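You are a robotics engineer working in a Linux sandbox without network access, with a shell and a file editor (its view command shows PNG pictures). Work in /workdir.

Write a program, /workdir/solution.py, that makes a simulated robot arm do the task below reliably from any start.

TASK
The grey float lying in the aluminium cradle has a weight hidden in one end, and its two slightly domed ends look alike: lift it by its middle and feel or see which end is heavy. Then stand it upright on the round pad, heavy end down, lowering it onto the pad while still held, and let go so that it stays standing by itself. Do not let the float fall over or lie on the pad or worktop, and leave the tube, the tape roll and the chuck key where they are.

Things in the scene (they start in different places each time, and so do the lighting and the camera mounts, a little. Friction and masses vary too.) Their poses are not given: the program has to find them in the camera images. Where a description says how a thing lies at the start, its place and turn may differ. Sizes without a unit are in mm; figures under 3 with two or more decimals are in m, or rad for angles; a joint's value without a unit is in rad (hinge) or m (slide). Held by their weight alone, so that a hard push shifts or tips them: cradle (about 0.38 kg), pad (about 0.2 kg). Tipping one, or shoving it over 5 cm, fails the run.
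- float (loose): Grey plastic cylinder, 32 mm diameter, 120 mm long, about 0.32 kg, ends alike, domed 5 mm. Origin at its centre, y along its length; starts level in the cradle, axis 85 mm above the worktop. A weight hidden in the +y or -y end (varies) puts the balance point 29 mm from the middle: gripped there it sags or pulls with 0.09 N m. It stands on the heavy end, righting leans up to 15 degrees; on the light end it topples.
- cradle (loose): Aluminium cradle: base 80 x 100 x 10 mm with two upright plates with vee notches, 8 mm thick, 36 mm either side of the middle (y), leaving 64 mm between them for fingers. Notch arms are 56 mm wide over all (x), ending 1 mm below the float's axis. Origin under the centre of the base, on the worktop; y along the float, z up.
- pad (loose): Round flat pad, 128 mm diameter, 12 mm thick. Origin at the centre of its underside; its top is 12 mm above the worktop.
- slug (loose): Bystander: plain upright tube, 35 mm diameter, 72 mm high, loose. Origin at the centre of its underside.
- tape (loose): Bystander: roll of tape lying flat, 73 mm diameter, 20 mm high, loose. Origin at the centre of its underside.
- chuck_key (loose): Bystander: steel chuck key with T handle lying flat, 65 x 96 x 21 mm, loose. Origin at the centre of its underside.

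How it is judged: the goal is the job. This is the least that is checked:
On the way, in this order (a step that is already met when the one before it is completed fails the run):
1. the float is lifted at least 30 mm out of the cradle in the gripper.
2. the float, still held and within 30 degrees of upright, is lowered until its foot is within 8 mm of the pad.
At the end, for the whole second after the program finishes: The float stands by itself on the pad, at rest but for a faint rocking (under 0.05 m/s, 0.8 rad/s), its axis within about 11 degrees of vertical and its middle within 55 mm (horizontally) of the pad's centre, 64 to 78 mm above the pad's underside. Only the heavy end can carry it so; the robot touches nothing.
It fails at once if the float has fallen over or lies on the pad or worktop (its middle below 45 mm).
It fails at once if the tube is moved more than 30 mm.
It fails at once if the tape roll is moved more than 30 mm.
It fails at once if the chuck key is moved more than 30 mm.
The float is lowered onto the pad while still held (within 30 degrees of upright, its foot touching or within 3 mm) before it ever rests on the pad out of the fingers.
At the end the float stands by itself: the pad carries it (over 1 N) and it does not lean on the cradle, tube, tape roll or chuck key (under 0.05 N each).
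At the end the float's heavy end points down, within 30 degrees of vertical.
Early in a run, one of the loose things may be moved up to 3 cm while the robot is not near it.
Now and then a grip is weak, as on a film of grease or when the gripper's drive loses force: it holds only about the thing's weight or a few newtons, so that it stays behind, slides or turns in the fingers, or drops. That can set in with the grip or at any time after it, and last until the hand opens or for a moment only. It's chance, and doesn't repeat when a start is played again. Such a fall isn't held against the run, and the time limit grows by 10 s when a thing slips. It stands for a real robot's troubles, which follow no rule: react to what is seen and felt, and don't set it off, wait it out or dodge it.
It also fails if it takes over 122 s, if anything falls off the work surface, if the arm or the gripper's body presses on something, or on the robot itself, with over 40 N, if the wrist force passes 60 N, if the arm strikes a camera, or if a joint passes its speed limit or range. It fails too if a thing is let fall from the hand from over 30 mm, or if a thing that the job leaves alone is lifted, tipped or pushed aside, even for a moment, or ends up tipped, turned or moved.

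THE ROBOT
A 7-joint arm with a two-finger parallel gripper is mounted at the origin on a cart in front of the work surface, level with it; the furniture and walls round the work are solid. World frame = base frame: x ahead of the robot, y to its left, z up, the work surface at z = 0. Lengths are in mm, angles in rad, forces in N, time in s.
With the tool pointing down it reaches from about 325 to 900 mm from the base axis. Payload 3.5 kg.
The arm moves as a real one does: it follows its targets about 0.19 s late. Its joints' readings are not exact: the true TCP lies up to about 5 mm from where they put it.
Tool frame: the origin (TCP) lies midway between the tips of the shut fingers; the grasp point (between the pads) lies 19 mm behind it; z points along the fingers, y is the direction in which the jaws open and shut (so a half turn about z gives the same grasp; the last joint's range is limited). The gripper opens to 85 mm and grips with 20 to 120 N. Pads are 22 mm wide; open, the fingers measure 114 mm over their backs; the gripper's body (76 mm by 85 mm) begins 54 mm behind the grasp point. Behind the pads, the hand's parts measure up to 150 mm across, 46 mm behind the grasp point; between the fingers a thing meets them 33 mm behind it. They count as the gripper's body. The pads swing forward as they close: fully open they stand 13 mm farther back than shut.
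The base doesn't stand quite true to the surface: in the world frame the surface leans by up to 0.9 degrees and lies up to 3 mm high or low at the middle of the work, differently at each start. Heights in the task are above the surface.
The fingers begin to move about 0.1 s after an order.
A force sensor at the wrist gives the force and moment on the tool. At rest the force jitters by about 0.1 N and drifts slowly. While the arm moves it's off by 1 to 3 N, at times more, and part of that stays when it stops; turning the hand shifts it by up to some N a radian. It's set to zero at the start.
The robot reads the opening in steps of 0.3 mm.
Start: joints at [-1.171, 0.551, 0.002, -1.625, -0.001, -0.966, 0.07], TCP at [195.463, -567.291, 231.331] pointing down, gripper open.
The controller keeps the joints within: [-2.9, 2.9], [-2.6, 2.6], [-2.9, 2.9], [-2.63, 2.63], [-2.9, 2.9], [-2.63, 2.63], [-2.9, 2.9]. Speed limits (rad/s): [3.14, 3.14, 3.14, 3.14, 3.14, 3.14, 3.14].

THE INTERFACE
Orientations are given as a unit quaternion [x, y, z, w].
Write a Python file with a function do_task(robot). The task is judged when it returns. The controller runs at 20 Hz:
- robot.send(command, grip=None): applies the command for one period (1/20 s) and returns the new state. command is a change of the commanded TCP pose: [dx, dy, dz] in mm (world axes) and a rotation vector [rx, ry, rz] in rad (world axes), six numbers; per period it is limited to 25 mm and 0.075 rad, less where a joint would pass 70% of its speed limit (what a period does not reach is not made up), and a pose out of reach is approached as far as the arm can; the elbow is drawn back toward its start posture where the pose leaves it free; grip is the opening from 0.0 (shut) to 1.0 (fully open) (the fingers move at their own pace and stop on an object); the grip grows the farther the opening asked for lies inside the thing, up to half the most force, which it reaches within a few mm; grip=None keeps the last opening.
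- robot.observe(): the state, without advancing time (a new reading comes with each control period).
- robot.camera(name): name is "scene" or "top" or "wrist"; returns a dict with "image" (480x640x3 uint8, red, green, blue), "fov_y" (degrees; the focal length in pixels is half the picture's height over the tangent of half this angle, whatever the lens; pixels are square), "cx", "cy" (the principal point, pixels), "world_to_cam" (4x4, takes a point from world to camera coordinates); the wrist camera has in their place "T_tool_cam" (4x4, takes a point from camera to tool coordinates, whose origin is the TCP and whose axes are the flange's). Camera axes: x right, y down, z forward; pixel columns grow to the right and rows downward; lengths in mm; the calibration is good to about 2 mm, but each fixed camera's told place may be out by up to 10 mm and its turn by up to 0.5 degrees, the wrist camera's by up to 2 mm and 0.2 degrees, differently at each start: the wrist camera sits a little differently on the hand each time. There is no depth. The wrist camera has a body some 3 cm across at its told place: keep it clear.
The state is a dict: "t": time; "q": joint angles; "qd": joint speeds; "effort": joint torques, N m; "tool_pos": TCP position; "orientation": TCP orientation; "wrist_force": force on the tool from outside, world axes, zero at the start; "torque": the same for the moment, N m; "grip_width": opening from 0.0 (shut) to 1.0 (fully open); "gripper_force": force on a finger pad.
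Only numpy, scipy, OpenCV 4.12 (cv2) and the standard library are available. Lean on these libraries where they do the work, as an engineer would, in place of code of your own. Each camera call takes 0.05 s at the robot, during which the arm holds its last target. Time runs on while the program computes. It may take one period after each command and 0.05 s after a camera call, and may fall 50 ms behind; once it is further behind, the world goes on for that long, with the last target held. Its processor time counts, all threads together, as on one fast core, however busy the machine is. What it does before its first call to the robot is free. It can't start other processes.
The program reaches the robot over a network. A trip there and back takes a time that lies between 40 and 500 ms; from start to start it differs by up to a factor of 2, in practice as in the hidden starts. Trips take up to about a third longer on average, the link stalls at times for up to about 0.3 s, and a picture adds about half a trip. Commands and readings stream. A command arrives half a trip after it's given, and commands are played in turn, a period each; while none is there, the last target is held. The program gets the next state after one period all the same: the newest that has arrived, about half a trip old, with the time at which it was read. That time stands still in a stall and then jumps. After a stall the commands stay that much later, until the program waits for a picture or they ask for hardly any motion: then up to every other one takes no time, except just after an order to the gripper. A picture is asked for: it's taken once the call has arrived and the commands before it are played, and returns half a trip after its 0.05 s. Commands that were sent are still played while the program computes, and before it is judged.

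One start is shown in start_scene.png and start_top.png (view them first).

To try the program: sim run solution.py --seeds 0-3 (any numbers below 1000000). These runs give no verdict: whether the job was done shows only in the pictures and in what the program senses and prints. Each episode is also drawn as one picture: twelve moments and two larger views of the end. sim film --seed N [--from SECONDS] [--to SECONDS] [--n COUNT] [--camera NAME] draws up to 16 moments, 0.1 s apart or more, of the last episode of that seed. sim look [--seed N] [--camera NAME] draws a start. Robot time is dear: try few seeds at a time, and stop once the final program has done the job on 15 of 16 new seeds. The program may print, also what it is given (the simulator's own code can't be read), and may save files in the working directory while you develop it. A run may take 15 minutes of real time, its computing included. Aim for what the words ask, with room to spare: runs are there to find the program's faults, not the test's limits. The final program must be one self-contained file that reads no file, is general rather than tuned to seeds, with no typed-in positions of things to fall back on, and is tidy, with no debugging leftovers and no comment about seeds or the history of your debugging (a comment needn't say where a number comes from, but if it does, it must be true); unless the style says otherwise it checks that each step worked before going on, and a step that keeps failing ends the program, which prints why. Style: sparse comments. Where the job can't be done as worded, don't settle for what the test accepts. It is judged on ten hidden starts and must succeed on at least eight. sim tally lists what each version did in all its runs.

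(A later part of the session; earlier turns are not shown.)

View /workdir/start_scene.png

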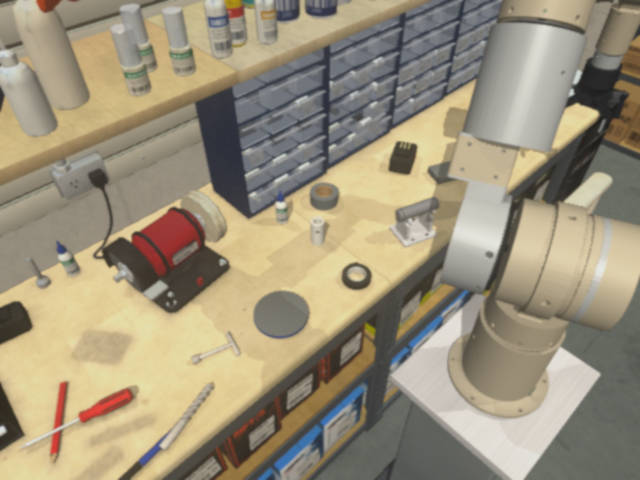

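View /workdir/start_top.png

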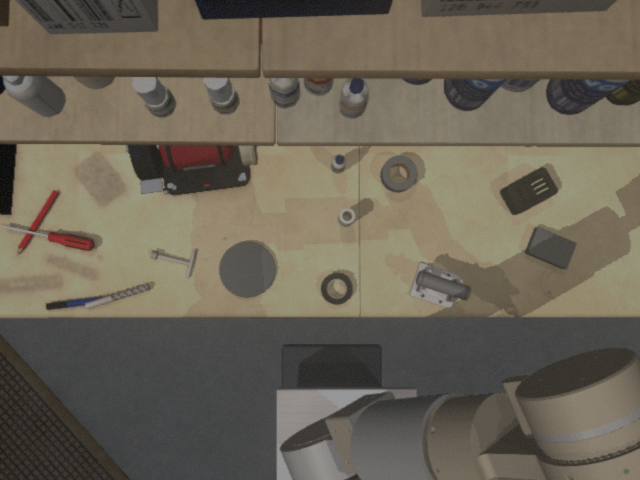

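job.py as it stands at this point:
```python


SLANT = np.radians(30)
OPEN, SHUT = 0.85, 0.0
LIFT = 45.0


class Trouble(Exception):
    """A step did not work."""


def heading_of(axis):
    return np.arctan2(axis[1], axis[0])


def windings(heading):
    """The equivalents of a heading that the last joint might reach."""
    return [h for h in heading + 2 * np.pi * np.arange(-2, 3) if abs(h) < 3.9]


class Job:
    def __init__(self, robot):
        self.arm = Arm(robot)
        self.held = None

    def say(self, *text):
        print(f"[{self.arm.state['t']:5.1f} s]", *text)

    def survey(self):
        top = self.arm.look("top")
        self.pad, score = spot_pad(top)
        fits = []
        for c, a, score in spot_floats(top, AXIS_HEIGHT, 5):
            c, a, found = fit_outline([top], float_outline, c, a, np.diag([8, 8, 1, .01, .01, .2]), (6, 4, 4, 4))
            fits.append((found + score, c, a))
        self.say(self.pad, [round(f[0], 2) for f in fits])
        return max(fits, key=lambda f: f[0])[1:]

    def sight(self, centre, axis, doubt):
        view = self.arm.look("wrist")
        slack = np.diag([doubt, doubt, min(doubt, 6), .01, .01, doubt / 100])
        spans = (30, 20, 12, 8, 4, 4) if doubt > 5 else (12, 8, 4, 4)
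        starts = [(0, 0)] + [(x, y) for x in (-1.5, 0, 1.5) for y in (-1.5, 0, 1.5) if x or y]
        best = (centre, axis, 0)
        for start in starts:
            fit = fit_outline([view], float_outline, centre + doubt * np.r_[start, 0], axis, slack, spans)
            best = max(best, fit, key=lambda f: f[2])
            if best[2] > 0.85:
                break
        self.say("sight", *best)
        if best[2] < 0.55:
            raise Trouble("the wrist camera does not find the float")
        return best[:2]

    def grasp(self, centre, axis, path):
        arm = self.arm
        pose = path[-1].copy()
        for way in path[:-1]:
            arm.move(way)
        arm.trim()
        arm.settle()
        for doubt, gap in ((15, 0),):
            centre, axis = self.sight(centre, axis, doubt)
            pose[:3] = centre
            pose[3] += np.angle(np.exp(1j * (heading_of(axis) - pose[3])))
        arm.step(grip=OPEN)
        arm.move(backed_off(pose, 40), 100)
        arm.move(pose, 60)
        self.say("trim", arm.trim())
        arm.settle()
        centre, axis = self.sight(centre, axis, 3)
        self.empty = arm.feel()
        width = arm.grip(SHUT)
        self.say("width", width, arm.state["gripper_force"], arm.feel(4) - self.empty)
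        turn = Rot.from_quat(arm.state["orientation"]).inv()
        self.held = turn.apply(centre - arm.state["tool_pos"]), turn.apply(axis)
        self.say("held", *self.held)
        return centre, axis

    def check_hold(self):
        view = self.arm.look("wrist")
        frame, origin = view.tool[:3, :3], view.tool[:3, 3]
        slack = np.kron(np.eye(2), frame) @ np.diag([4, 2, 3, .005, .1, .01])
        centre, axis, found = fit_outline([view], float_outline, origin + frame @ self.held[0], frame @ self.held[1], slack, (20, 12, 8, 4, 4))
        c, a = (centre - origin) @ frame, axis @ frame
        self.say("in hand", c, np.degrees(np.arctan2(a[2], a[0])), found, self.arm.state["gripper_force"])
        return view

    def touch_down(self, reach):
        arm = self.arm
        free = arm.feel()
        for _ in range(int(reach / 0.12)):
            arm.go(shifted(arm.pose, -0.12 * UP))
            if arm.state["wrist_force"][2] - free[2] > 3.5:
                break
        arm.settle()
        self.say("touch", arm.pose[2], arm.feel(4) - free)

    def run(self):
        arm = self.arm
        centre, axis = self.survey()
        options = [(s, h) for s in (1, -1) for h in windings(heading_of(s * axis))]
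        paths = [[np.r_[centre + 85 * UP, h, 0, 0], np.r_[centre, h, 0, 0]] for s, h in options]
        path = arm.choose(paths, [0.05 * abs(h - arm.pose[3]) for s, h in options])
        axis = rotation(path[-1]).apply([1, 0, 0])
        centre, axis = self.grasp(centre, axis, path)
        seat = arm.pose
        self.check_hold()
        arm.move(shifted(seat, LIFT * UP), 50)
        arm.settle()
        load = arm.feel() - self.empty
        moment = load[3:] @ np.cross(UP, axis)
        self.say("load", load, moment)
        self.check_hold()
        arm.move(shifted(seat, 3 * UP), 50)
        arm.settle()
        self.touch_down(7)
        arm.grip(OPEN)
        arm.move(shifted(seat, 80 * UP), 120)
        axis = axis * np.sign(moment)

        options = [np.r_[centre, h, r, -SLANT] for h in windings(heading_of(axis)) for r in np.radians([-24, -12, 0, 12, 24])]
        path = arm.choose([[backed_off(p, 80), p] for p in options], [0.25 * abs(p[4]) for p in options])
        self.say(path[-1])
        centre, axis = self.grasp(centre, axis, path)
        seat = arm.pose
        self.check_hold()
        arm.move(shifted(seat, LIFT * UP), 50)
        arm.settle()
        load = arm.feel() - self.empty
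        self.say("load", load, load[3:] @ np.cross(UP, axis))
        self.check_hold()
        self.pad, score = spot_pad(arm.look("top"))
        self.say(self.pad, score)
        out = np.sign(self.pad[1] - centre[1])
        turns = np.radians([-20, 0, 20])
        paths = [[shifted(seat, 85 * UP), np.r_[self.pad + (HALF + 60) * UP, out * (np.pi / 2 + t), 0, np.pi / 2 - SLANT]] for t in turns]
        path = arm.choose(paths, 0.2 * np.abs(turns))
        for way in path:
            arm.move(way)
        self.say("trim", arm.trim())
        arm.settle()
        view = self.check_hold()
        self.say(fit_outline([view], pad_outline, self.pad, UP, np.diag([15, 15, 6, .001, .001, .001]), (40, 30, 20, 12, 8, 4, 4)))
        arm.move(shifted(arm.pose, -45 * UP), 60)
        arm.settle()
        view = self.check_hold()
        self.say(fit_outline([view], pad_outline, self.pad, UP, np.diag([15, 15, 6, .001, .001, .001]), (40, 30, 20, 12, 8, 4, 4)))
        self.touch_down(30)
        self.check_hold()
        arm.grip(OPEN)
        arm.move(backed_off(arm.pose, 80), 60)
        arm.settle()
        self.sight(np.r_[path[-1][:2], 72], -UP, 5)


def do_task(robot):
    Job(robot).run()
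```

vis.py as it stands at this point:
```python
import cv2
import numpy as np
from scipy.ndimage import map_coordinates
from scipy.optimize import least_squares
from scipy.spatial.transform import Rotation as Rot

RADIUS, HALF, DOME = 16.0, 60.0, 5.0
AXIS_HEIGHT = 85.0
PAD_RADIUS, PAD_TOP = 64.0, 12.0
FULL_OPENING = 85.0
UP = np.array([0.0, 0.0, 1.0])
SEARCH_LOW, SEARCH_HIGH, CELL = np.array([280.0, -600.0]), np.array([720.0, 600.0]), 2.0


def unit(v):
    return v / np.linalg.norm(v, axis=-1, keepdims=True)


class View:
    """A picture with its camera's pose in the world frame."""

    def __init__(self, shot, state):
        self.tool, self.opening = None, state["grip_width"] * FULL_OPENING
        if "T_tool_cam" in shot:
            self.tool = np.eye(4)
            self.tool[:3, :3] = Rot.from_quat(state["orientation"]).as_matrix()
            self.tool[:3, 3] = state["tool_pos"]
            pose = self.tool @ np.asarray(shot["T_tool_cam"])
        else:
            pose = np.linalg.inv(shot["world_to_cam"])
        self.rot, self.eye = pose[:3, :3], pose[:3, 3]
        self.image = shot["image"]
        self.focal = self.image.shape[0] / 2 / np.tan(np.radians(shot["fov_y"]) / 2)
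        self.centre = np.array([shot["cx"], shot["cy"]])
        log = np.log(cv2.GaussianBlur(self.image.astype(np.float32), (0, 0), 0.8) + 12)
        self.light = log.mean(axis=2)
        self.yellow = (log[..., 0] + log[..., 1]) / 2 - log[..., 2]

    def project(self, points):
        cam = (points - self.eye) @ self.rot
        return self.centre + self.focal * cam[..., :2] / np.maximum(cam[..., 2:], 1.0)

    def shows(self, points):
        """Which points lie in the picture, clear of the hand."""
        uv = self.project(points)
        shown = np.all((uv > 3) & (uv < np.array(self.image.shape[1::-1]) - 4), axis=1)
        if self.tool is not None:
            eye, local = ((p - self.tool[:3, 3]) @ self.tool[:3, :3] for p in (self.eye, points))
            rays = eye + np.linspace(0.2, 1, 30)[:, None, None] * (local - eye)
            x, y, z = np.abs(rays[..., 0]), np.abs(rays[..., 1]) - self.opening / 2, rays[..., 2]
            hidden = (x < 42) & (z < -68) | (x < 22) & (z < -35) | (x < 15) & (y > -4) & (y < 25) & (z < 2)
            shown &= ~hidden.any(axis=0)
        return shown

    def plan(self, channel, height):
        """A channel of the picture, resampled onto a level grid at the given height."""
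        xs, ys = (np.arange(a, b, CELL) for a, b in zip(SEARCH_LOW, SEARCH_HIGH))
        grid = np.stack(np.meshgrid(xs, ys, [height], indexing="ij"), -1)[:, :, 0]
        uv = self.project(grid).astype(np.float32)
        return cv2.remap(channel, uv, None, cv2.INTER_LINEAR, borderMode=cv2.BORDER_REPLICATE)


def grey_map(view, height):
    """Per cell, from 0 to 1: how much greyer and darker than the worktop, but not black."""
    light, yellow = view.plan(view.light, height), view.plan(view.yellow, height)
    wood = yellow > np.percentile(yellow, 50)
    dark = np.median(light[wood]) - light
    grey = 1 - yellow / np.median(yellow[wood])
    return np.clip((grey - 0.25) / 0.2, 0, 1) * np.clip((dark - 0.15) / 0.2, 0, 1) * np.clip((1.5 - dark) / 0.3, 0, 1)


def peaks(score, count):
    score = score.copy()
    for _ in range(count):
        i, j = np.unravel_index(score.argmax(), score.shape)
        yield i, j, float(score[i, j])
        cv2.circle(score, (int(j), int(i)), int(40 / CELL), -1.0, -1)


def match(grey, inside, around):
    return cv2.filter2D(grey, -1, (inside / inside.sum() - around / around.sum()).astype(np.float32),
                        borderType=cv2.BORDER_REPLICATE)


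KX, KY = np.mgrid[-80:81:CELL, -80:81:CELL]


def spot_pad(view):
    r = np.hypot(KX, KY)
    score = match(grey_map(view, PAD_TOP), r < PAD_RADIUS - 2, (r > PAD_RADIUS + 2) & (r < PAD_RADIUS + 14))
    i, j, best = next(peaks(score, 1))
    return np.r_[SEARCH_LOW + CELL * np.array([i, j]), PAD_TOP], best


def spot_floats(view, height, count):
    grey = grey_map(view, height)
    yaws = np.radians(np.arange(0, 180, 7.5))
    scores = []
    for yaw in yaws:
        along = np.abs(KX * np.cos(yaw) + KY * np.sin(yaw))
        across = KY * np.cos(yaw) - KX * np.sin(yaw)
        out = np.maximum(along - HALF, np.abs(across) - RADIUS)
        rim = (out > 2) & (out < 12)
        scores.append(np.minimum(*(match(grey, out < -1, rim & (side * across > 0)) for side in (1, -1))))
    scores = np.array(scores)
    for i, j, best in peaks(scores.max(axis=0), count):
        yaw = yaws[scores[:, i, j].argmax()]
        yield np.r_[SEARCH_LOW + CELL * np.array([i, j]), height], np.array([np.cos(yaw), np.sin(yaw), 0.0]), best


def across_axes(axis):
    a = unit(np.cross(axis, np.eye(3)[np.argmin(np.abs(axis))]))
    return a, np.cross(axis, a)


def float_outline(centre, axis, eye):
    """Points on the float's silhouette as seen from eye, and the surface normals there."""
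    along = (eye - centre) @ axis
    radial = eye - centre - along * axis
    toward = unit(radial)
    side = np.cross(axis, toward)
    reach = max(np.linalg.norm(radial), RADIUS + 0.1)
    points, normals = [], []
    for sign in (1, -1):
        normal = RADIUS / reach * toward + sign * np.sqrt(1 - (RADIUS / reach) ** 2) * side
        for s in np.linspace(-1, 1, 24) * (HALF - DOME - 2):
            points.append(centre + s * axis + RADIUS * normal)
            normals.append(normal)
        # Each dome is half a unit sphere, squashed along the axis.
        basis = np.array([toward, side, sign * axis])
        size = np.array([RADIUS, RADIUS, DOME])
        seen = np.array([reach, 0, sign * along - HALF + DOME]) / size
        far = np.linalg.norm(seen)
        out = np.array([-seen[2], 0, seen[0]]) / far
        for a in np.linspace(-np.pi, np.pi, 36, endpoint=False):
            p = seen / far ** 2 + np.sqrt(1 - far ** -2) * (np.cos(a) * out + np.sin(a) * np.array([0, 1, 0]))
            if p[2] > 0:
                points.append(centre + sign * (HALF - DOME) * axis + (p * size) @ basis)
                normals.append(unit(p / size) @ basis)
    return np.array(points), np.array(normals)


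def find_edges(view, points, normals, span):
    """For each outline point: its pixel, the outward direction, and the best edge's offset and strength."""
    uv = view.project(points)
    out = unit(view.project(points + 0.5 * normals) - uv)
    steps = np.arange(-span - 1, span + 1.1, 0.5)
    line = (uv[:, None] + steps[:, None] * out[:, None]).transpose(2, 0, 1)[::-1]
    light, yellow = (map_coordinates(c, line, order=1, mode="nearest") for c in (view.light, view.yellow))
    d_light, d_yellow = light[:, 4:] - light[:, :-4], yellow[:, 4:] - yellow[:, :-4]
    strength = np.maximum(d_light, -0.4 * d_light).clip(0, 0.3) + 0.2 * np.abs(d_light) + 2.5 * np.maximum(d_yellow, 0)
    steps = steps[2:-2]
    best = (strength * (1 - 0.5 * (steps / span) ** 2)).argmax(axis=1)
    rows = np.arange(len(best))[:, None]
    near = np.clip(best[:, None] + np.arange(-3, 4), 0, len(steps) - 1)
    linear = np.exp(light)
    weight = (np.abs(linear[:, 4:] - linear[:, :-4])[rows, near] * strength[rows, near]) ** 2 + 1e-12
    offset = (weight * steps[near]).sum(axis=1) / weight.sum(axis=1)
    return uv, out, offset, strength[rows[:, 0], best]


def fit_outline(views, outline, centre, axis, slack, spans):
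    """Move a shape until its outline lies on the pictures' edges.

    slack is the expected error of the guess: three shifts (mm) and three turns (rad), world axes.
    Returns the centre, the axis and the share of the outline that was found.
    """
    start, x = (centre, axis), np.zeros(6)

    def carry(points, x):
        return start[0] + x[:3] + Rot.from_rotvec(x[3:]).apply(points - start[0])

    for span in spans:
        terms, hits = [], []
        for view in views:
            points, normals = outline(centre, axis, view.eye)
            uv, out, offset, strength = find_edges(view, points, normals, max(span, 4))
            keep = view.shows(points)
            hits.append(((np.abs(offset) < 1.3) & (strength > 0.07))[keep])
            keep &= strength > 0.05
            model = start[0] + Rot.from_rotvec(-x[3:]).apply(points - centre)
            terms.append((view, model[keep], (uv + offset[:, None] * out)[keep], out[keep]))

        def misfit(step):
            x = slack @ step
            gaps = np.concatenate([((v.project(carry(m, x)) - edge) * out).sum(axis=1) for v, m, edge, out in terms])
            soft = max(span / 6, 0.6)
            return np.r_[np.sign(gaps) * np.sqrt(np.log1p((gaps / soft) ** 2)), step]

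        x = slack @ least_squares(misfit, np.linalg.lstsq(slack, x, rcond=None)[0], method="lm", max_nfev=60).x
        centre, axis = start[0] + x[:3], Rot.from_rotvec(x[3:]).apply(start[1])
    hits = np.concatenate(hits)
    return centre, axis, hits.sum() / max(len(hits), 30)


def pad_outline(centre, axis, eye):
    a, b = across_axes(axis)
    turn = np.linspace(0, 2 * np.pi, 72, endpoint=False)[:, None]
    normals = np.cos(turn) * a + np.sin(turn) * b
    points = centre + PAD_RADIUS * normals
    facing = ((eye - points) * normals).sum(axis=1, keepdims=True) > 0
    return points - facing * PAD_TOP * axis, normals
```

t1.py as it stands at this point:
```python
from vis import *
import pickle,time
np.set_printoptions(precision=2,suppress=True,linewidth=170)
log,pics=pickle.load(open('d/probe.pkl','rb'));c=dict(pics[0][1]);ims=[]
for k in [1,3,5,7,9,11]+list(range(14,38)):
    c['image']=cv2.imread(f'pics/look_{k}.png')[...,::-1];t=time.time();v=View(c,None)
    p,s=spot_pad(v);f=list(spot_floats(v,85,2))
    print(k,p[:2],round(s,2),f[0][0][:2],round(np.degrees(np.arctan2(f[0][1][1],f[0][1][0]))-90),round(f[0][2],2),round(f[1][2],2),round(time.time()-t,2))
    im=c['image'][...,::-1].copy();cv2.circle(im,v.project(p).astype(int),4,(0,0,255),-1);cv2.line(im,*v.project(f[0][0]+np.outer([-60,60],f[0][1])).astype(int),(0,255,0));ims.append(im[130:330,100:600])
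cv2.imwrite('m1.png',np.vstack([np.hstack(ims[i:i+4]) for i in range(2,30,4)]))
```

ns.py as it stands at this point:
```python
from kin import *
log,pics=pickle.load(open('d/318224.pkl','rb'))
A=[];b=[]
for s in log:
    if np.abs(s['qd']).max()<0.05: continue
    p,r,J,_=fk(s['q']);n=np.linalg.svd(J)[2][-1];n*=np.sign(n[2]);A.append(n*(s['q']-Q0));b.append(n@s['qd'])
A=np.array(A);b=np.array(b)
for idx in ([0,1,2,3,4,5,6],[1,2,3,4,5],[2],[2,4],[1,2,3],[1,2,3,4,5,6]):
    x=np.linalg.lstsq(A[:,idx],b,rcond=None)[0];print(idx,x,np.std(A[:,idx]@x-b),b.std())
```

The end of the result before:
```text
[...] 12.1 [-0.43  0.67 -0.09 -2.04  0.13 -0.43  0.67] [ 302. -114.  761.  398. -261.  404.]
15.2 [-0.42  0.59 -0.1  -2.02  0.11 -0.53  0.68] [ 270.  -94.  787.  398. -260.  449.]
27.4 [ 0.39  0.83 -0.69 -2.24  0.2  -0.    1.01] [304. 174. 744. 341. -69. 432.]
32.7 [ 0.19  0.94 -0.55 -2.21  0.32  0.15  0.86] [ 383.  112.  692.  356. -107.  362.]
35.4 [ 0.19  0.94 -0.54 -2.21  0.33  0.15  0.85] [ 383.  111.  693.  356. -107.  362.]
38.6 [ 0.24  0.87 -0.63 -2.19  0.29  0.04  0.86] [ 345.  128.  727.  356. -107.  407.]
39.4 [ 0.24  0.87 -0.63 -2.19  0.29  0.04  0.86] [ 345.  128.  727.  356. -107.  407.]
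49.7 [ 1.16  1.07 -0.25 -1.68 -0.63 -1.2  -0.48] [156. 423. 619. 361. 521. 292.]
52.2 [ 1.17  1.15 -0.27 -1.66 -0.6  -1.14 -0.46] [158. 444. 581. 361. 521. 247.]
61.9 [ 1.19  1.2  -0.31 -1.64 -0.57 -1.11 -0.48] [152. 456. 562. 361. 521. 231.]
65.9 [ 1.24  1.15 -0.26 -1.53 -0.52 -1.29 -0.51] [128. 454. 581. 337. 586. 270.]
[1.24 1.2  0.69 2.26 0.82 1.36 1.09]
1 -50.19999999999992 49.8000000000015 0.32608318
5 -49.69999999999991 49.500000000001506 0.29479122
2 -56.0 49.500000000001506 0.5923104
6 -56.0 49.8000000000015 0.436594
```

```bash
cd /workdir; cat > vis.py <<'E'
"""Stand the weighted float on the pad, heavy end down.

The float is first lifted a little with the hand upright, to feel its heavy end, and put back. It is
then gripped at a slant, so that the hand stays clear of the worktop once the float is upright.
"""
import itertools

import cv2
import numpy as np
from scipy.ndimage import map_coordinates
from scipy.optimize import least_squares
from scipy.spatial.transform import Rotation as Rot

RADIUS, HALF, DOME, RING = 16.0, 60.0, 5.0, 49.7
AXIS_HEIGHT = 85.0
BASE_HALF_WIDTH, BASE_HALF_LENGTH, BASE_TOP = 40.0, 50.0, 10.0
PAD_RADIUS, PAD_TOP = 64.0, 12.0
FULL_OPENING = 85.0
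UP = np.array([0.0, 0.0, 1.0])
BENCH_LOW, BENCH_HIGH = np.array([300.0, -560.0]), np.array([680.0, 560.0])
SIDE, END, LINE = range(3)


class Trouble(Exception):
    """A step did not work."""


def unit(v):
    return v / np.maximum(np.linalg.norm(v, axis=-1, keepdims=True), 1e-9)


def direction(heading, dip=0.0):
    return np.array([np.cos(heading) * np.cos(dip), np.sin(heading) * np.cos(dip), -np.sin(dip)])


def heading_of(axis):
    return np.arctan2(axis[1], axis[0])


def dip_of(axis):
    return np.arctan2(-axis[2], np.hypot(axis[0], axis[1]))


def grid(low, high, cell):
    return np.stack(np.meshgrid(*(np.arange(a, b + 0.1, cell) for a, b in zip(low, high)), indexing="ij"), -1)


# ---- Seeing ----

class View:
    """A picture with its camera's pose in the world frame."""

    def __init__(self, shot, state):
        self.tool, self.opening = None, state["grip_width"] * FULL_OPENING
        if "T_tool_cam" in shot:
            self.tool = np.eye(4)
            self.tool[:3, :3] = Rot.from_quat(state["orientation"]).as_matrix()
            self.tool[:3, 3] = state["tool_pos"]
            pose = self.tool @ np.asarray(shot["T_tool_cam"])
        else:
            pose = np.linalg.inv(shot["world_to_cam"])
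        self.rot, self.eye = pose[:3, :3], pose[:3, 3]
        self.size = np.array(shot["image"].shape[1::-1])
        self.focal = self.size[1] / 2 / np.tan(np.radians(shot["fov_y"]) / 2)
        self.centre = np.array([shot["cx"], shot["cy"]])
        # Logarithms make contrasts, and the worktop's colour, much the same in light and in shadow.
        log = np.log(cv2.GaussianBlur(shot["image"].astype(np.float32), (0, 0), 0.8) + 12)
        self.light = log.mean(axis=2)
        self.yellow = (log[..., 0] + log[..., 1]) / 2 - log[..., 2]

    def project(self, points):
        cam = (points - self.eye) @ self.rot
        return self.centre + self.focal * cam[..., :2] / np.maximum(cam[..., 2:], 1.0)

    def at_height(self, point, height):
        """The point at that height on the same line of sight."""
        return self.eye + (point - self.eye) * (height - self.eye[2]) / (point[2] - self.eye[2])

    def shows(self, points):
        """Which points lie in the picture, clear of the hand."""
        uv = self.project(points)
        shown = np.all((uv > 3) & (uv < self.size - 4), axis=1)
        if self.tool is not None:
            eye, local = ((p - self.tool[:3, 3]) @ self.tool[:3, :3] for p in (self.eye, points))
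            rays = eye + np.linspace(0.1, 1, 40)[:, None, None] * (local - eye)
            x, y, z = np.abs(rays[..., 0]), np.abs(rays[..., 1]) - self.opening / 2, rays[..., 2]
            hidden = (x < 42) & (z < -68) | (x < 22) & (z < -35) | (x < 15) & (y > -4) & (y < 25) & (z < 2)
            shown &= ~hidden.any(axis=0)
        return shown

    def greyness(self):
        """Per pixel, from 0 to 1: greyer and darker than the worktop, but not black."""
        wood = self.yellow > np.percentile(self.yellow, 70)
        dark = np.percentile(self.light[wood], 75) - self.light
        grey = 1 - self.yellow / np.median(self.yellow[wood])
        return ((grey - 0.25) / 0.2).clip(0, 1) * ((dark - 0.1) / 0.2).clip(0, 1) * ((1.8 - dark) / 0.3).clip(0, 1)


def sample(channel, uv):
    cols, rows = (np.rint(uv[..., i]).astype(int).clip(0, channel.shape[1 - i] - 1) for i in (0, 1))
    return channel[rows, cols]


def float_outline(centre, axis, eye):
    """Points on the float's silhouette and rings as seen from eye, their normals and their kinds."""
    along = (eye - centre) @ axis
    radial = eye - centre - along * axis
    toward = unit(radial)
    side = np.cross(axis, toward)
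    reach = max(np.linalg.norm(radial), RADIUS + 0.1)
    limb = np.arccos(RADIUS / reach)
    marks = []
    for sign in (1, -1):
        normal = np.cos(limb) * toward + sign * np.sin(limb) * side
        marks += [(s * axis + RADIUS * normal, normal, SIDE) for s in np.linspace(-1, 1, 24) * (HALF - DOME - 2)]
        # Each dome is half a unit sphere, squashed along the axis.
        basis = np.array([toward, side, sign * axis])
        size = np.array([RADIUS, RADIUS, DOME])
        seen = np.array([reach, 0, sign * along - HALF + DOME]) / size
        far = np.linalg.norm(seen)
        turn = np.linspace(-np.pi, np.pi, 28, endpoint=False)[:, None]
        rim = np.cos(turn) * [-seen[2] / far, 0, seen[0] / far] + np.sin(turn) * [0, 1, 0]
        marks += [(sign * (HALF - DOME) * axis + (p * size) @ basis, unit(p / size) @ basis, END)
                  for p in seen / far ** 2 + np.sqrt(1 - far ** -2) * rim if p[2] > 0]
        if abs(along) < 2 * reach < 700:
            marks += [(sign * RING * axis + RADIUS * (np.cos(a) * toward + np.sin(a) * side), axis, LINE)
                      for a in np.linspace(-0.7, 0.7, 14) * limb]
    points, normals, kinds = map(np.array, zip(*marks))
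    return centre + points, normals, kinds


def pad_outline(centre, axis, eye):
    normals = np.array([direction(a) for a in np.linspace(0, 2 * np.pi, 72, endpoint=False)])
    points = centre + PAD_RADIUS * normals
    facing = ((eye - points) * normals).sum(axis=1, keepdims=True) > 0
    return points - facing * PAD_TOP * axis, normals, np.full(len(points), SIDE)


def cradle_outline(seat, axis, eye):
    """The edge of the cradle's base, from the pose of a float lying in it."""
    side, top = np.cross(UP, axis), seat - (AXIS_HEIGHT - BASE_TOP) * UP
    marks = []
    for sign, u in itertools.product((1, -1), np.linspace(-0.9, 0.9, 16)):
        marks.append((top + sign * BASE_HALF_WIDTH * side + u * BASE_HALF_LENGTH * axis, sign * side, SIDE))
        marks.append((top + sign * BASE_HALF_LENGTH * axis + u * BASE_HALF_WIDTH * side, sign * axis, END))
    points, normals, kinds = map(np.array, zip(*marks))
    facing = ((eye - points) * normals).sum(axis=1, keepdims=True) > 0
    return points - facing * BASE_TOP * UP, normals, kinds


def edge_strength(d_light, d_yellow):
    """Outside an outline it is usually brighter or yellower."""
    return np.maximum(d_light, -0.4 * d_light).clip(0, 0.3) + 0.2 * np.abs(d_light) + 2.5 * d_yellow.clip(0)


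def find_edges(view, points, normals, kinds, span):
    """For each outline point: its pixel, the outward direction, and the best edge's offset and strength."""
    uv = view.project(points)
    out = unit(view.project(points + 0.5 * normals) - uv)
    steps = np.arange(-span - 3, span + 3.1, 0.5)
    line = (uv[:, None] + steps[:, None] * out[:, None]).transpose(2, 0, 1)[::-1]
    light, yellow = (map_coordinates(c, line, order=1, mode="nearest") for c in (view.light, view.yellow))
    inner, outer = np.s_[:, 4:-8], np.s_[:, 8:-4]
    is_line = (kinds == LINE)[:, None]
    valley = (np.minimum(light[:, :-12], light[:, 12:]) - light[:, 6:-6]).clip(0)
    strength = np.where(is_line, valley, edge_strength(light[outer] - light[inner], yellow[outer] - yellow[inner]))
    sharpness = np.where(is_line, valley, np.abs(np.exp(light[outer]) - np.exp(light[inner])))
    steps = steps[6:-6]
    best = (strength * (1 - 0.5 * (steps / span) ** 2)).argmax(axis=1)[:, None]
    near = np.clip(best + np.arange(-3, 4), 0, len(steps) - 1)
    weight = np.take_along_axis(sharpness * strength, near, 1) ** 2 + 1e-12
    return uv, out, np.average(steps[near], axis=1, weights=weight), np.take_along_axis(strength, best, 1)[:, 0]


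def fit_outline(view, outline, centre, axis, slack, spans):
    """Move a shape until its outline lies on the picture's edges; return centre, axis and the share found.

    The columns of slack are the guess's likely errors, as a shift (mm) and a turn (rad).
    """
    start, axis_start, error = centre, axis, np.zeros(slack.shape[1])
    for span in spans:
        points, normals, kinds = outline(centre, axis, view.eye)
        uv, out, offset, strength = find_edges(view, points, normals, kinds, span)
        shown = view.shows(points)
        keep = shown & (strength > 0.05)
        model = (points - centre)[keep] @ cv2.Rodrigues(slack[3:] @ error)[0]
        edges = (uv + offset[:, None] * out)[keep]

        def misfit(trial):
            moved = start + slack[:3] @ trial + model @ cv2.Rodrigues(slack[3:] @ trial)[0].T
            gaps = ((view.project(moved) - edges) * out[keep]).sum(axis=1) / max(span / 6, 0.6)
            return np.r_[np.sign(gaps) * np.sqrt(np.log1p(gaps ** 2)), trial]

        error = least_squares(misfit, error, method="lm", max_nfev=60).x
        centre, axis = start + slack[:3] @ error, Rot.from_rotvec(slack[3:] @ error).apply(axis_start)
    hit = shown & (np.abs(offset) < (1.3 if view.tool is not None else 0.9)) & (strength > 0.06)
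    shares = [hit[group].sum() / max(shown[group].sum(), 12) for group in (kinds == SIDE, kinds != SIDE) if group.any()]
    return centre, axis, np.prod(shares) ** (1 / len(shares))


def best_fit(view, outline, guesses, slack, spans=(16, 10, 6, 4, 4)):
    """Try the guesses in turn until one fits well."""
    best = None
    for centre, axis in guesses:
        fit = fit_outline(view, outline, centre, axis, slack, spans)
        if best is None or fit[2] > best[2] + 0.02:
            best = fit
        if best[2] > 0.85:
            break
    return best


def scattered(centre, axis, step):
    """Guesses round a pose, nearest first."""
    shifts = sorted(grid((-2, -2), (2, 2), 1).reshape(-1, 2), key=np.linalg.norm)[:21]
    return [(centre + step * np.r_[shift, 0], axis) for shift in shifts]


def level_slack(shift, height, yaw):
    return np.diag([shift, shift, height, 0, 0, yaw])[:, [0, 1, 2, 5]]


def spot_pad(top):
    """The pad's place in the top picture, and how clearly it stands out."""
    cells = grid(BENCH_LOW, BENCH_HIGH, 2)
    grey = sample(top.greyness(), top.project(np.dstack([cells, np.full(cells.shape[:2], PAD_TOP)])))
    r = np.linalg.norm(grid((-80, -80), (80, 80), 2), axis=2) - PAD_RADIUS
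    disc, rim = r < -2, (r > 2) & (r < 14)
    score = cv2.filter2D(grey, -1, disc / disc.sum() - rim / rim.sum(), borderType=cv2.BORDER_REPLICATE)
    return np.r_[cells.reshape(-1, 2)[score.argmax()], PAD_TOP], score.max()


def resting_poses(heights, leaning=()):
    """Heights and axes for a float lying at the heights given, leaning at others, or standing."""
    turns = np.radians(np.arange(0, 180, 7.5))
    poses = [(z, direction(turn)) for z in heights for turn in turns]
    poses += [(z, direction(2 * turn, dip)) for z, dip in leaning for turn in turns]
    return poses + [(HALF, -UP), (HALF + PAD_TOP, -UP)]


def search_float(view, cells, poses, count):
    """Score the poses at every cell by a coarse outline; return the most promising guesses."""
    grey, found = view.greyness(), []
    along = np.linspace(0.05, 0.95, 6)[:, None, None]
    for height, axis in poses:
        centres = np.c_[cells, np.full(len(cells), height)]
        centres = centres[sample(grey, view.project(centres)) > 0.3]
        if not len(centres):
            continue
        a, b = (view.project(centres + s * (HALF - DOME) * axis) for s in (-1, 1))
        scale = view.focal / ((centres - view.eye) @ view.rot[:, 2:])
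        ahead = unit(b - a)
        aside = ahead[:, ::-1] * [1, -1]
        spine = a + along * (b - a)
        bulge = np.hypot(RADIUS * unit(centres - view.eye) @ axis, DOME)[:, None] * scale
        tips = np.array([-0.4, 0, 0.4])[:, None, None] * RADIUS * scale * aside
        parts = [(spine + s * RADIUS * scale * aside, s * aside) for s in (-1, 1)]
        parts += [(end + tips + s * bulge * ahead, s * ahead) for s, end in ((-1, a), (1, b))]
        shares = []
        for edge, out in parts:
            steps = (sample(c, edge + 4 * scale * out) - sample(c, edge - 4 * scale * out)
                     for c in (view.light, view.yellow))
            shares.append((edge_strength(*steps) / 0.3).clip(0, 1).mean(axis=0))
        score = np.mean(shares, axis=0) + np.min(shares[:2], axis=0) + sample(grey, spine).mean(axis=0)
        found += [(score[i], centres[i], axis) for i in np.argsort(-score)[:40]]
    guesses = []
    for _, centre, axis in sorted(found, key=lambda f: -f[0]):
        if all(np.linalg.norm(centre - c) > 20 or abs(axis @ a) < 0.9 for c, a in guesses):
            guesses.append((centre, axis))
        if len(guesses) == count:
            break
    return guesses


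def spot_floats(top, height):
    """Places in the top picture where the float may be, likeliest first."""
    guesses = search_float(top, grid(BENCH_LOW, BENCH_HIGH, 4).reshape(-1, 2), resting_poses([height]), 16)
    fits = [fit_outline(top, float_outline, *guess, level_slack(5, 1, 0.15), (4, 3, 3)) for guess in guesses]
    return sorted(fits, key=lambda fit: -fit[2])
E
cat > t1.py <<'E'
from vis import *
import pickle,time
np.set_printoptions(precision=2,suppress=True,linewidth=170)
log,pics=pickle.load(open('d/probe.pkl','rb'));c=dict(pics[0][1]);ims=[]
for k in [1,3,5,7,9,11]+list(range(14,38)):
    c['image']=cv2.imread(f'pics/look_{k}.png')[...,::-1];t=time.time();v=View(c,pics[0][2])
    p,s=spot_pad(v);f=spot_floats(v,85);o=[g for g in f if np.linalg.norm(g[0]-f[0][0])>60]
    print(k,p[:2],round(s,2),f[0][0],round(np.degrees(heading_of(f[0][1]))-90),round(f[0][2],2),[(g[0].round().tolist(),round(float(g[2]),2)) for g in o[:2]],round(time.time()-t,2))
    im=c['image'][...,::-1].copy();cv2.circle(im,v.project(p).astype(int),4,(0,0,255),-1);cv2.line(im,*v.project(f[0][0]+np.outer([-60,60],f[0][1])).astype(int),(0,255,0));ims.append(im[130:330,100:600])
cv2.imwrite('m1.png',np.vstack([np.hstack(ims[i:i+4]) for i in range(2,30,4)]))
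E
python3 t1.py
```

```text
1 [432. 270.] 1.0 [ 390.82 -245.1    84.98] 17 0.84 [([502.0, 37.0, 72.0], 0.82), ([491.0, 49.0, 60.0], 0.8)] 1.12
3 [ 398. -174.] 1.0 [511.75  15.42  60.  ] -90 0.85 [([420.0, 209.0, 85.0], 0.81), ([434.0, 188.0, 72.0], 0.73)] 1.07
5 [370. 182.] 0.98 [ 394.71 -228.88   85.04] -2 0.73 [([604.0, 367.0, 72.0], 0.56), ([598.0, -408.0, 72.0], 0.53)] 0.98
7 [ 386. -208.] 1.0 [399.03 276.29  85.03] -13 0.94 [([577.0, 396.0, 72.0], 0.53), ([570.0, 384.0, 72.0], 0.51)] 0.92
9 [386. 200.] 0.98 [ 384.59 -264.9    84.65] -15 0.71 [([588.0, -397.0, 60.0], 0.51), ([598.0, 382.0, 72.0], 0.41)] 0.97
11 [ 398. -178.] 0.98 [378.24 193.88  84.6 ] -4 0.93 [([626.0, 25.0, 72.0], 0.54), ([398.0, 49.0, 60.0], 0.5)] 0.89
14 [402. 266.] 1.0 [ 387.53 -155.31   85.15] -16 0.87 [([606.0, -381.0, 72.0], 0.64), ([589.0, -368.0, 85.0], 0.41)] 0.88
15 [ 438. -254.] 0.99 [353.7  247.75  84.76] 17 0.95 [([584.0, 246.0, 72.0], 0.52), ([589.0, -388.0, 72.0], 0.48)] 0.84
16 [438. 140.] 0.99 [ 375.23 -169.41   84.78] 12 0.91 [([539.0, 12.0, 60.0], 0.73), ([532.0, 15.0, 72.0], 0.64)] 0.93
17 [ 408. -166.] 0.98 [425.01 182.38  84.77] -24 0.98 [([553.0, 90.0, 60.0], 0.95), ([599.0, -370.0, 72.0], 0.59)] 0.92
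18 [ 332. -176.] 0.71 [394.   173.56  84.81] -35 0.95 [([586.0, 372.0, 72.0], 0.43), ([596.0, 400.0, 60.0], 0.41)] 1.14
19 [376. 254.] 0.99 [527.57 -28.12  59.93] -90 0.72 [([392.0, -251.0, 85.0], 0.72), ([626.0, 24.0, 60.0], 0.54)] 0.77
20 [394. 180.] 0.99 [556.09 -11.68  59.96] -90 0.89 [([383.0, -232.0, 85.0], 0.89), ([387.0, -220.0, 60.0], 0.6)] 0.72
21 [410. 250.] 1.0 [ 427.78 -171.98   84.91] 28 0.91 [([593.0, -404.0, 60.0], 0.5), ([582.0, 382.0, 60.0], 0.46)] 0.86
22 [ 428. -292.] 0.99 [368.57 255.24  85.15] -22 0.92 [([634.0, 14.0, 60.0], 0.55), ([594.0, -423.0, 60.0], 0.5)] 0.89
23 [440. 250.] 0.99 [ 395.   -217.34   60.01] -90 0.8 [([527.0, 38.0, 72.0], 0.71), ([592.0, -410.0, 60.0], 0.47)] 1.03
24 [ 380. -220.] 1.0 [455.62 162.04  85.06] -4 0.98 [([636.0, 23.0, 72.0], 0.6), ([614.0, 382.0, 60.0], 0.46)] 1.04
25 [420. 194.] 0.98 [ 392.77 -159.93   85.17] -18 0.89 [([599.0, 364.0, 72.0], 0.48), ([587.0, -412.0, 60.0], 0.47)] 1.01
26 [412. 248.] 0.98 [ 380.16 -222.13   84.7 ] -29 0.83 [([515.0, -9.0, 72.0], 0.76), ([592.0, -395.0, 60.0], 0.54)] 0.93
27 [406. 184.] 0.89 [ 395.32 -197.67   84.62] 7 0.77 [([419.0, 132.0, 72.0], 0.65), ([595.0, -383.0, 72.0], 0.64)] 1.15
28 [ 358. -140.] 0.91 [417.08 192.97  84.66] -24 0.79 [([483.0, 3.0, 72.0], 0.74), ([553.0, -388.0, 72.0], 0.58)] 1.01
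29 [386. 224.] 0.99 [ 367.1  -172.95   84.72] -1 0.82 [([559.0, -408.0, 60.0], 0.47), ([585.0, 358.0, 85.0], 0.47)] 1.01
30 [ 428. -154.] 0.99 [489.44  16.9   72.11] -90 0.94 [([461.0, 324.0, 72.0], 0.61), ([452.0, 291.0, 85.0], 0.61)] 0.71
31 [ 578. -436.] 0.64 [ 542.21 -399.61   71.99] -90 0.58 [([629.0, 11.0, 60.0], 0.53), ([616.0, 366.0, 72.0], 0.5)] 0.92
32 [ 352. -208.] 0.81 [400.11 217.71  84.64] -11 0.89 [([360.0, 500.0, 85.0], 0.68), ([367.0, 475.0, 60.0], 0.57)] 0.77
33 [ 400. -172.] 1.0 [374.69 183.05  84.6 ] 3 0.94 [([581.0, -401.0, 60.0], 0.54), ([642.0, 224.0, 60.0], 0.43)] 0.88
34 [450. 178.] 0.99 [517.51  -4.97  59.96] -90 0.9 [([370.0, -103.0, 72.0], 0.8), ([393.0, -112.0, 85.0], 0.75)] 0.95
35 [ 362. -198.] 0.91 [460.   308.47  84.95] -15 0.94 [([492.0, 56.0, 60.0], 0.87), ([623.0, 46.0, 72.0], 0.52)] 0.7
36 [ 338. -242.] 0.75 [468.82   7.13  60.07] -90 0.86 [([375.0, 158.0, 85.0], 0.84), ([391.0, 195.0, 72.0], 0.58)] 0.97
37 [ 450. -142.] 1.0 [404.56 219.57  84.76] 1 0.9 [([588.0, -413.0, 60.0], 0.55), ([565.0, -393.0, 85.0], 0.46)] 0.79
```

```bash
cd /workdir; python3 - <<'E'
s=open('vis.py').read()
a=s.index("        wood = self.yellow >");b=s.index("        return ((grey - 0.25)")
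s=s[:a]+'''        cells = grid(BENCH_LOW, BENCH_HIGH, 8).reshape(-1, 2)
        bench = np.c_[cells, np.zeros(len(cells))]
        light, yellow = (sample(c, self.project(bench[self.shows(bench)])) for c in (self.light, self.yellow))
        wood = yellow >= np.median(yellow)
        dark = np.percentile(light[wood], 75) - self.light
        grey = 1 - self.yellow / np.median(yellow[wood])
'''+s[b:]
s=s.replace('''def resting_poses(heights, leaning=()):
    """Heights and axes for a float lying at the heights given, leaning at others, or standing."""
    turns = np.radians(np.arange(0, 180, 7.5))
    poses = [(z, direction(turn)) for z in heights for turn in turns]
    poses += [(z, direction(2 * turn, dip)) for z, dip in leaning for turn in turns]
    return poses + [(HALF, -UP), (HALF + PAD_TOP, -UP)]
''','''def lying(*heights):
    return [(height, direction(turn)) for height in heights for turn in np.radians(np.arange(0, 180, 7.5))]


def leaning(height, dip):
    return [(height, direction(turn, np.radians(dip))) for turn in np.radians(np.arange(0, 360, 15))]


STANDING = [(HALF, -UP), (HALF + PAD_TOP, -UP)]
''')
s=s.replace("def spot_floats(top, height):","def spot_floats(top, poses):").replace("resting_poses([height]), 16)","poses, 16)")
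open('vis.py','w').write(s)
E
sed -i 's/spot_floats(v,85)/spot_floats(v,lying(85))/' t1.py; python3 t1.py
cat > t5.py <<'E'
from vis import *
import pickle,time
np.set_printoptions(precision=2,suppress=True,linewidth=170)
log,pics=pickle.load(open('d/318224.pkl','rb'));V=[View(c,s) for n,c,s in pics]
for k in (3,4,7,8,10,11,12):
    v=V[k];F,o=v.tool[:3,:3],v.tool[:3,3];b=0 if k<5 else np.radians(30.4)
    slack=np.kron(np.eye(2),F)@np.diag([4,2,3,0,.1,.01])[:,[0,1,2,4,5]]
    for db,dx in ((0,0),(0.15,0),(0,8),(0,-8),(-.15,0)):
        ax=np.array([np.cos(b+db),0,np.sin(b+db)])
        c,a,f=fit_outline(v,float_outline,o+F@(np.array([0,0,-17.5])+dx*ax),F@ax,slack,(16,10,6,4,4));a=a@F
        print(k,(c-o)@F,'%.1f %.2f'%(np.degrees(np.arctan2(a[2],a[0])),f),end=' | ')
    print()
for k in (10,11,12,13):
    for g in ([456,260,12.],[463,245,12.],[430,270,12.]): t=time.time();print(k,best_fit(V[k],pad_outline,scattered(np.array(g),UP,14),level_slack(10,5,0)[:,:3],(30,16,10,6,4,4)),time.time()-t)
for k in (1,5,13):
    t=time.time();g=search_float(V[k],grid([-48,-48],[48,48],4).reshape(-1,2)+([390,-245] if k<9 else [450,250]),lying(16,28,85)+leaning(55,50)+STANDING,8)
    print(k,g[0],best_fit(V[k],float_outline,g,np.diag([5,5,8,.2,.2,.2])),time.time()-t)
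    if k<9: print(best_fit(V[k],cradle_outline,scattered(np.array([390,-245,85.]),direction(-1.2),10),level_slack(10,3,.15)))
E
python3 t5.py
```

```text
1 [432. 270.] 1.0 [ 390.82 -245.1    84.98] 17 0.84 [([567.0, -384.0, 85.0], 0.68), ([630.0, 405.0, 85.0], 0.48)] 0.76
3 [ 398. -174.] 1.0 [420.38 208.74  84.68] -19 0.81 [([606.0, 399.0, 85.0], 0.43), ([601.0, 300.0, 85.0], 0.43)] 0.76
5 [370. 182.] 1.0 [ 394.71 -228.88   85.04] -2 0.73 [([602.0, 333.0, 85.0], 0.49), ([617.0, 413.0, 85.0], 0.42)] 0.93
7 [ 386. -208.] 1.0 [399.03 276.29  85.03] -13 0.94 [([582.0, 287.0, 85.0], 0.56), ([563.0, 405.0, 85.0], 0.56)] 1.08
9 [386. 200.] 0.99 [ 384.59 -264.9    84.65] -15 0.71 [([587.0, 336.0, 85.0], 0.5), ([598.0, 274.0, 85.0], 0.47)] 1.03
11 [ 398. -180.] 1.0 [378.24 193.88  84.6 ] -4 0.93 [([616.0, 272.0, 85.0], 0.63), ([596.0, 386.0, 85.0], 0.56)] 1.0
14 [402. 266.] 1.0 [ 387.53 -155.31   85.15] -16 0.87 [([621.0, 299.0, 85.0], 0.52), ([616.0, 369.0, 85.0], 0.51)] 1.04
15 [ 438. -254.] 0.99 [353.7  247.75  84.76] 17 0.95 [([588.0, 325.0, 85.0], 0.5), ([574.0, -363.0, 85.0], 0.48)] 0.87
16 [438. 140.] 0.99 [ 375.23 -169.41   84.78] 12 0.91 [([610.0, 254.0, 85.0], 0.56), ([607.0, 350.0, 85.0], 0.46)] 0.97
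17 [ 408. -166.] 0.99 [425.01 182.38  84.77] -24 0.98 [([585.0, -344.0, 85.0], 0.53), ([557.0, -359.0, 85.0], 0.45)] 0.88
18 [ 334. -176.] 0.72 [394.   173.56  84.81] -35 0.95 [([606.0, 395.0, 85.0], 0.45), ([594.0, 379.0, 85.0], 0.42)] 0.97
19 [378. 254.] 0.99 [ 392.46 -250.67   84.6 ] -23 0.72 [([604.0, 297.0, 85.0], 0.46), ([613.0, 392.0, 85.0], 0.45)] 0.8
20 [394. 180.] 1.0 [ 382.85 -231.77   85.28] -14 0.89 [([570.0, -413.0, 85.0], 0.48), ([631.0, 247.0, 85.0], 0.39)] 0.98
21 [410. 250.] 1.0 [ 427.78 -171.98   84.91] 28 0.91 [([543.0, -405.0, 85.0], 0.46), ([559.0, -393.0, 85.0], 0.42)] 1.15
22 [ 428. -292.] 0.99 [368.57 255.24  85.15] -22 0.92 [([578.0, -391.0, 85.0], 0.57), ([581.0, 385.0, 85.0], 0.49)] 0.83
23 [442. 250.] 0.99 [ 419.3  -224.26   85.15] -1 0.75 [([597.0, 377.0, 85.0], 0.6), ([603.0, 273.0, 85.0], 0.44)] 0.92
24 [ 380. -220.] 1.0 [455.62 162.04  85.06] -4 0.98 [([617.0, 274.0, 85.0], 0.49), ([625.0, 288.0, 85.0], 0.44)] 0.98
25 [420. 194.] 0.98 [ 392.72 -160.09   85.1 ] -18 0.91 [([599.0, 261.0, 85.0], 0.62), ([548.0, -408.0, 85.0], 0.51)] 0.98
26 [412. 248.] 0.98 [ 380.16 -222.13   84.7 ] -29 0.83 [([600.0, 277.0, 85.0], 0.5), ([553.0, -390.0, 85.0], 0.43)] 0.86
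27 [406. 184.] 1.0 [ 395.32 -197.67   84.62] 7 0.77 [([412.0, 179.0, 85.0], 0.49), ([598.0, 315.0, 85.0], 0.42)] 1.09
28 [ 358. -140.] 0.91 [417.08 192.97  84.66] -24 0.79 [([539.0, -360.0, 85.0], 0.71), ([511.0, -375.0, 85.0], 0.68)] 0.91
29 [386. 224.] 0.99 [ 367.1  -172.95   84.72] -1 0.82 [([544.0, -377.0, 85.0], 0.57), ([585.0, 358.0, 85.0], 0.47)] 1.07
30 [ 428. -152.] 1.0 [451.57 290.82  84.73] -16 0.61 [([540.0, -381.0, 85.0], 0.48), ([616.0, 380.0, 85.0], 0.44)] 0.86
31 [386. 192.] 0.99 [ 387.05 -159.18   85.13] 6 0.91 [([616.0, 262.0, 85.0], 0.61), ([594.0, 377.0, 85.0], 0.49)] 0.8
32 [ 352. -208.] 0.84 [400.11 217.71  84.64] -11 0.89 [([356.0, 515.0, 85.0], 0.69), ([360.0, 500.0, 85.0], 0.66)] 0.75
33 [ 400. -172.] 1.0 [374.7  182.99  84.61] 3 0.94 [([609.0, 402.0, 85.0], 0.49), ([591.0, 286.0, 85.0], 0.38)] 0.99
34 [450. 178.] 0.99 [ 570.37 -355.55   84.97] 26 0.76 [([393.0, -112.0, 85.0], 0.75), ([374.0, -85.0, 85.0], 0.59)] 0.91
35 [ 362. -198.] 0.91 [460.   308.47  84.95] -15 0.94 [([553.0, -372.0, 85.0], 0.68), ([590.0, 414.0, 85.0], 0.52)] 0.93
36 [ 338. -242.] 0.75 [375.48 157.59  84.71] -19 0.84 [([583.0, 332.0, 85.0], 0.5), ([598.0, 267.0, 85.0], 0.49)] 0.98
37 [ 450. -142.] 1.0 [404.56 219.57  84.76] 1 0.9 [([565.0, -393.0, 85.0], 0.46), ([621.0, 261.0, 85.0], 0.46)] 0.96
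3 [  0.    -1.56 -17.68] -0.3 0.95 | 3 [  0.    -1.57 -17.73] -0.3 0.95 | 3 [ 11.77  -1.46 -19.33] 3.7 0.44 | 3 [-12.51  -1.63 -19.19] 1.7 0.42 | 3 [  0.01  -1.56 -17.63] -0.3 0.95 | 
4 [  0.05  -1.55 -17.9 ] 0.3 0.97 | 4 [  0.04  -1.55 -17.95] 0.3 0.95 | 4 [  4.86  -1.52 -17.47] -0.9 0.30 | 4 [-12.24  -1.56 -19.36] 2.2 0.42 | 4 [  0.05  -1.55 -17.87] 0.3 0.97 | 
7 [  0.44  -1.51 -17.67] 30.5 1.00 | 7 [  0.49  -1.51 -17.85] 30.7 1.00 | 7 [  0.25  -1.42 -16.82] 30.0 0.94 | 7 [ -5.44  -1.55 -19.86] 28.4 0.56 | 7 [  0.33  -1.44 -17.25] 30.2 0.97 | 
8 [  0.17  -1.62 -16.62] 30.3 1.00 | 8 [  0.22  -1.63 -16.76] 30.5 1.00 | 8 [  0.09  -1.6  -16.26] 30.1 1.00 | 8 [ -5.61  -1.62 -18.9 ] 28.6 0.58 | 8 [  0.12  -1.62 -16.47] 30.2 1.00 | 
10 [  0.26  -1.58 -15.89] 30.1 1.00 | 10 [  0.3   -1.58 -15.98] 30.3 1.00 | 10 [  0.19  -1.56 -15.56] 29.9 1.00 | 10 [ -7.25  -1.47 -17.82] 26.2 0.62 | 10 [  0.21  -1.57 -15.73] 29.9 1.00 | 
11 [  0.1   -1.62 -15.32] 28.9 1.00 | 11 [  0.15  -1.63 -15.47] 29.0 1.00 | 11 [  5.93  -1.62 -11.7 ] 28.7 0.35 | 11 [ -5.86  -1.54 -17.01] 26.6 0.64 | 11 [  0.06  -1.62 -15.18] 28.7 1.00 | 
12 [  0.2   -1.68 -15.94] 29.6 0.92 | 12 [  0.26  -1.68 -16.15] 29.9 0.92 | 12 [  0.12  -1.67 -15.58] 29.4 0.92 | 12 [ -6.32  -1.56 -16.29] 24.2 0.64 | 12 [  0.14  -1.68 -15.77] 29.4 0.90 | 
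10 (array([462.24, 244.67,   9.57]), array([0., 0., 1.]), np.float64(1.0)) 0.04337120056152344
10 (array([462.25, 244.65,   9.55]), array([0., 0., 1.]), np.float64(1.0)) 0.028426170349121094
10 (array([462.21, 244.7 ,   9.58]), array([0., 0., 1.]), np.float64(1.0)) 0.034261226654052734
11 (array([463.19, 243.32,  10.39]), array([0., 0., 1.]), np.float64(0.5972222222222222)) 1.5476856231689453
11 (array([463.15, 243.31,  10.39]), array([0., 0., 1.]), np.float64(0.5138888888888888)) 1.5272917747497559
11 (array([463.07, 243.23,  10.4 ]), array([0., 0., 1.]), np.float64(0.5694444444444444)) 1.5750794410705566
12 (array([463.11, 243.34,  10.94]), array([0., 0., 1.]), np.float64(0.5416666666666666)) 1.6256587505340576
12 (array([463.18, 243.41,  11.  ]), array([0., 0., 1.]), np.float64(0.6111111111111112)) 1.5781328678131104
12 (array([463.2 , 243.64,  11.09]), array([0., 0., 1.]), np.float64(0.5)) 1.3887567520141602
13 (array([463.27, 242.2 ,  10.05]), array([0., 0., 1.]), np.float64(0.7361111111111112)) 1.7955663204193115
13 (array([463.57, 241.84,   9.66]), array([0., 0., 1.]), np.float64(0.7916666666666666)) 1.8329074382781982
13 (array([463.29, 242.17,  10.1 ]), array([0., 0., 1.]), np.float64(0.7638888888888888)) 1.4552075862884521
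1 (array([ 398., -257.,   85.]), array([-0.26,  0.97, -0.  ])) (array([ 398.38, -260.5 ,   84.13]), array([-0.28,  0.96,  0.  ]), np.float64(1.0)) 0.25386619567871094
(array([ 398.45, -263.53,   86.15]), array([ 0.28, -0.96,  0.  ]), np.float64(0.6123724356957945))
5 (array([ 402., -265.,   85.]), array([-0.26,  0.97, -0.  ])) (array([ 400.31, -261.  ,   83.95]), array([-0.28,  0.96,  0.01]), np.float64(0.9519716382329886)) 0.20592522621154785
(array([ 393.05, -237.93,   86.11]), array([ 0.28, -0.96,  0.  ]), np.float64(0.5590169943749475))
13 (array([482., 298.,  85.]), array([-0.71,  0.71, -0.  ])) (array([491.22, 298.18,  87.16]), array([-0.18,  0.98,  0.06]), np.float64(0.5773502691896258)) 0.9004635810852051
```

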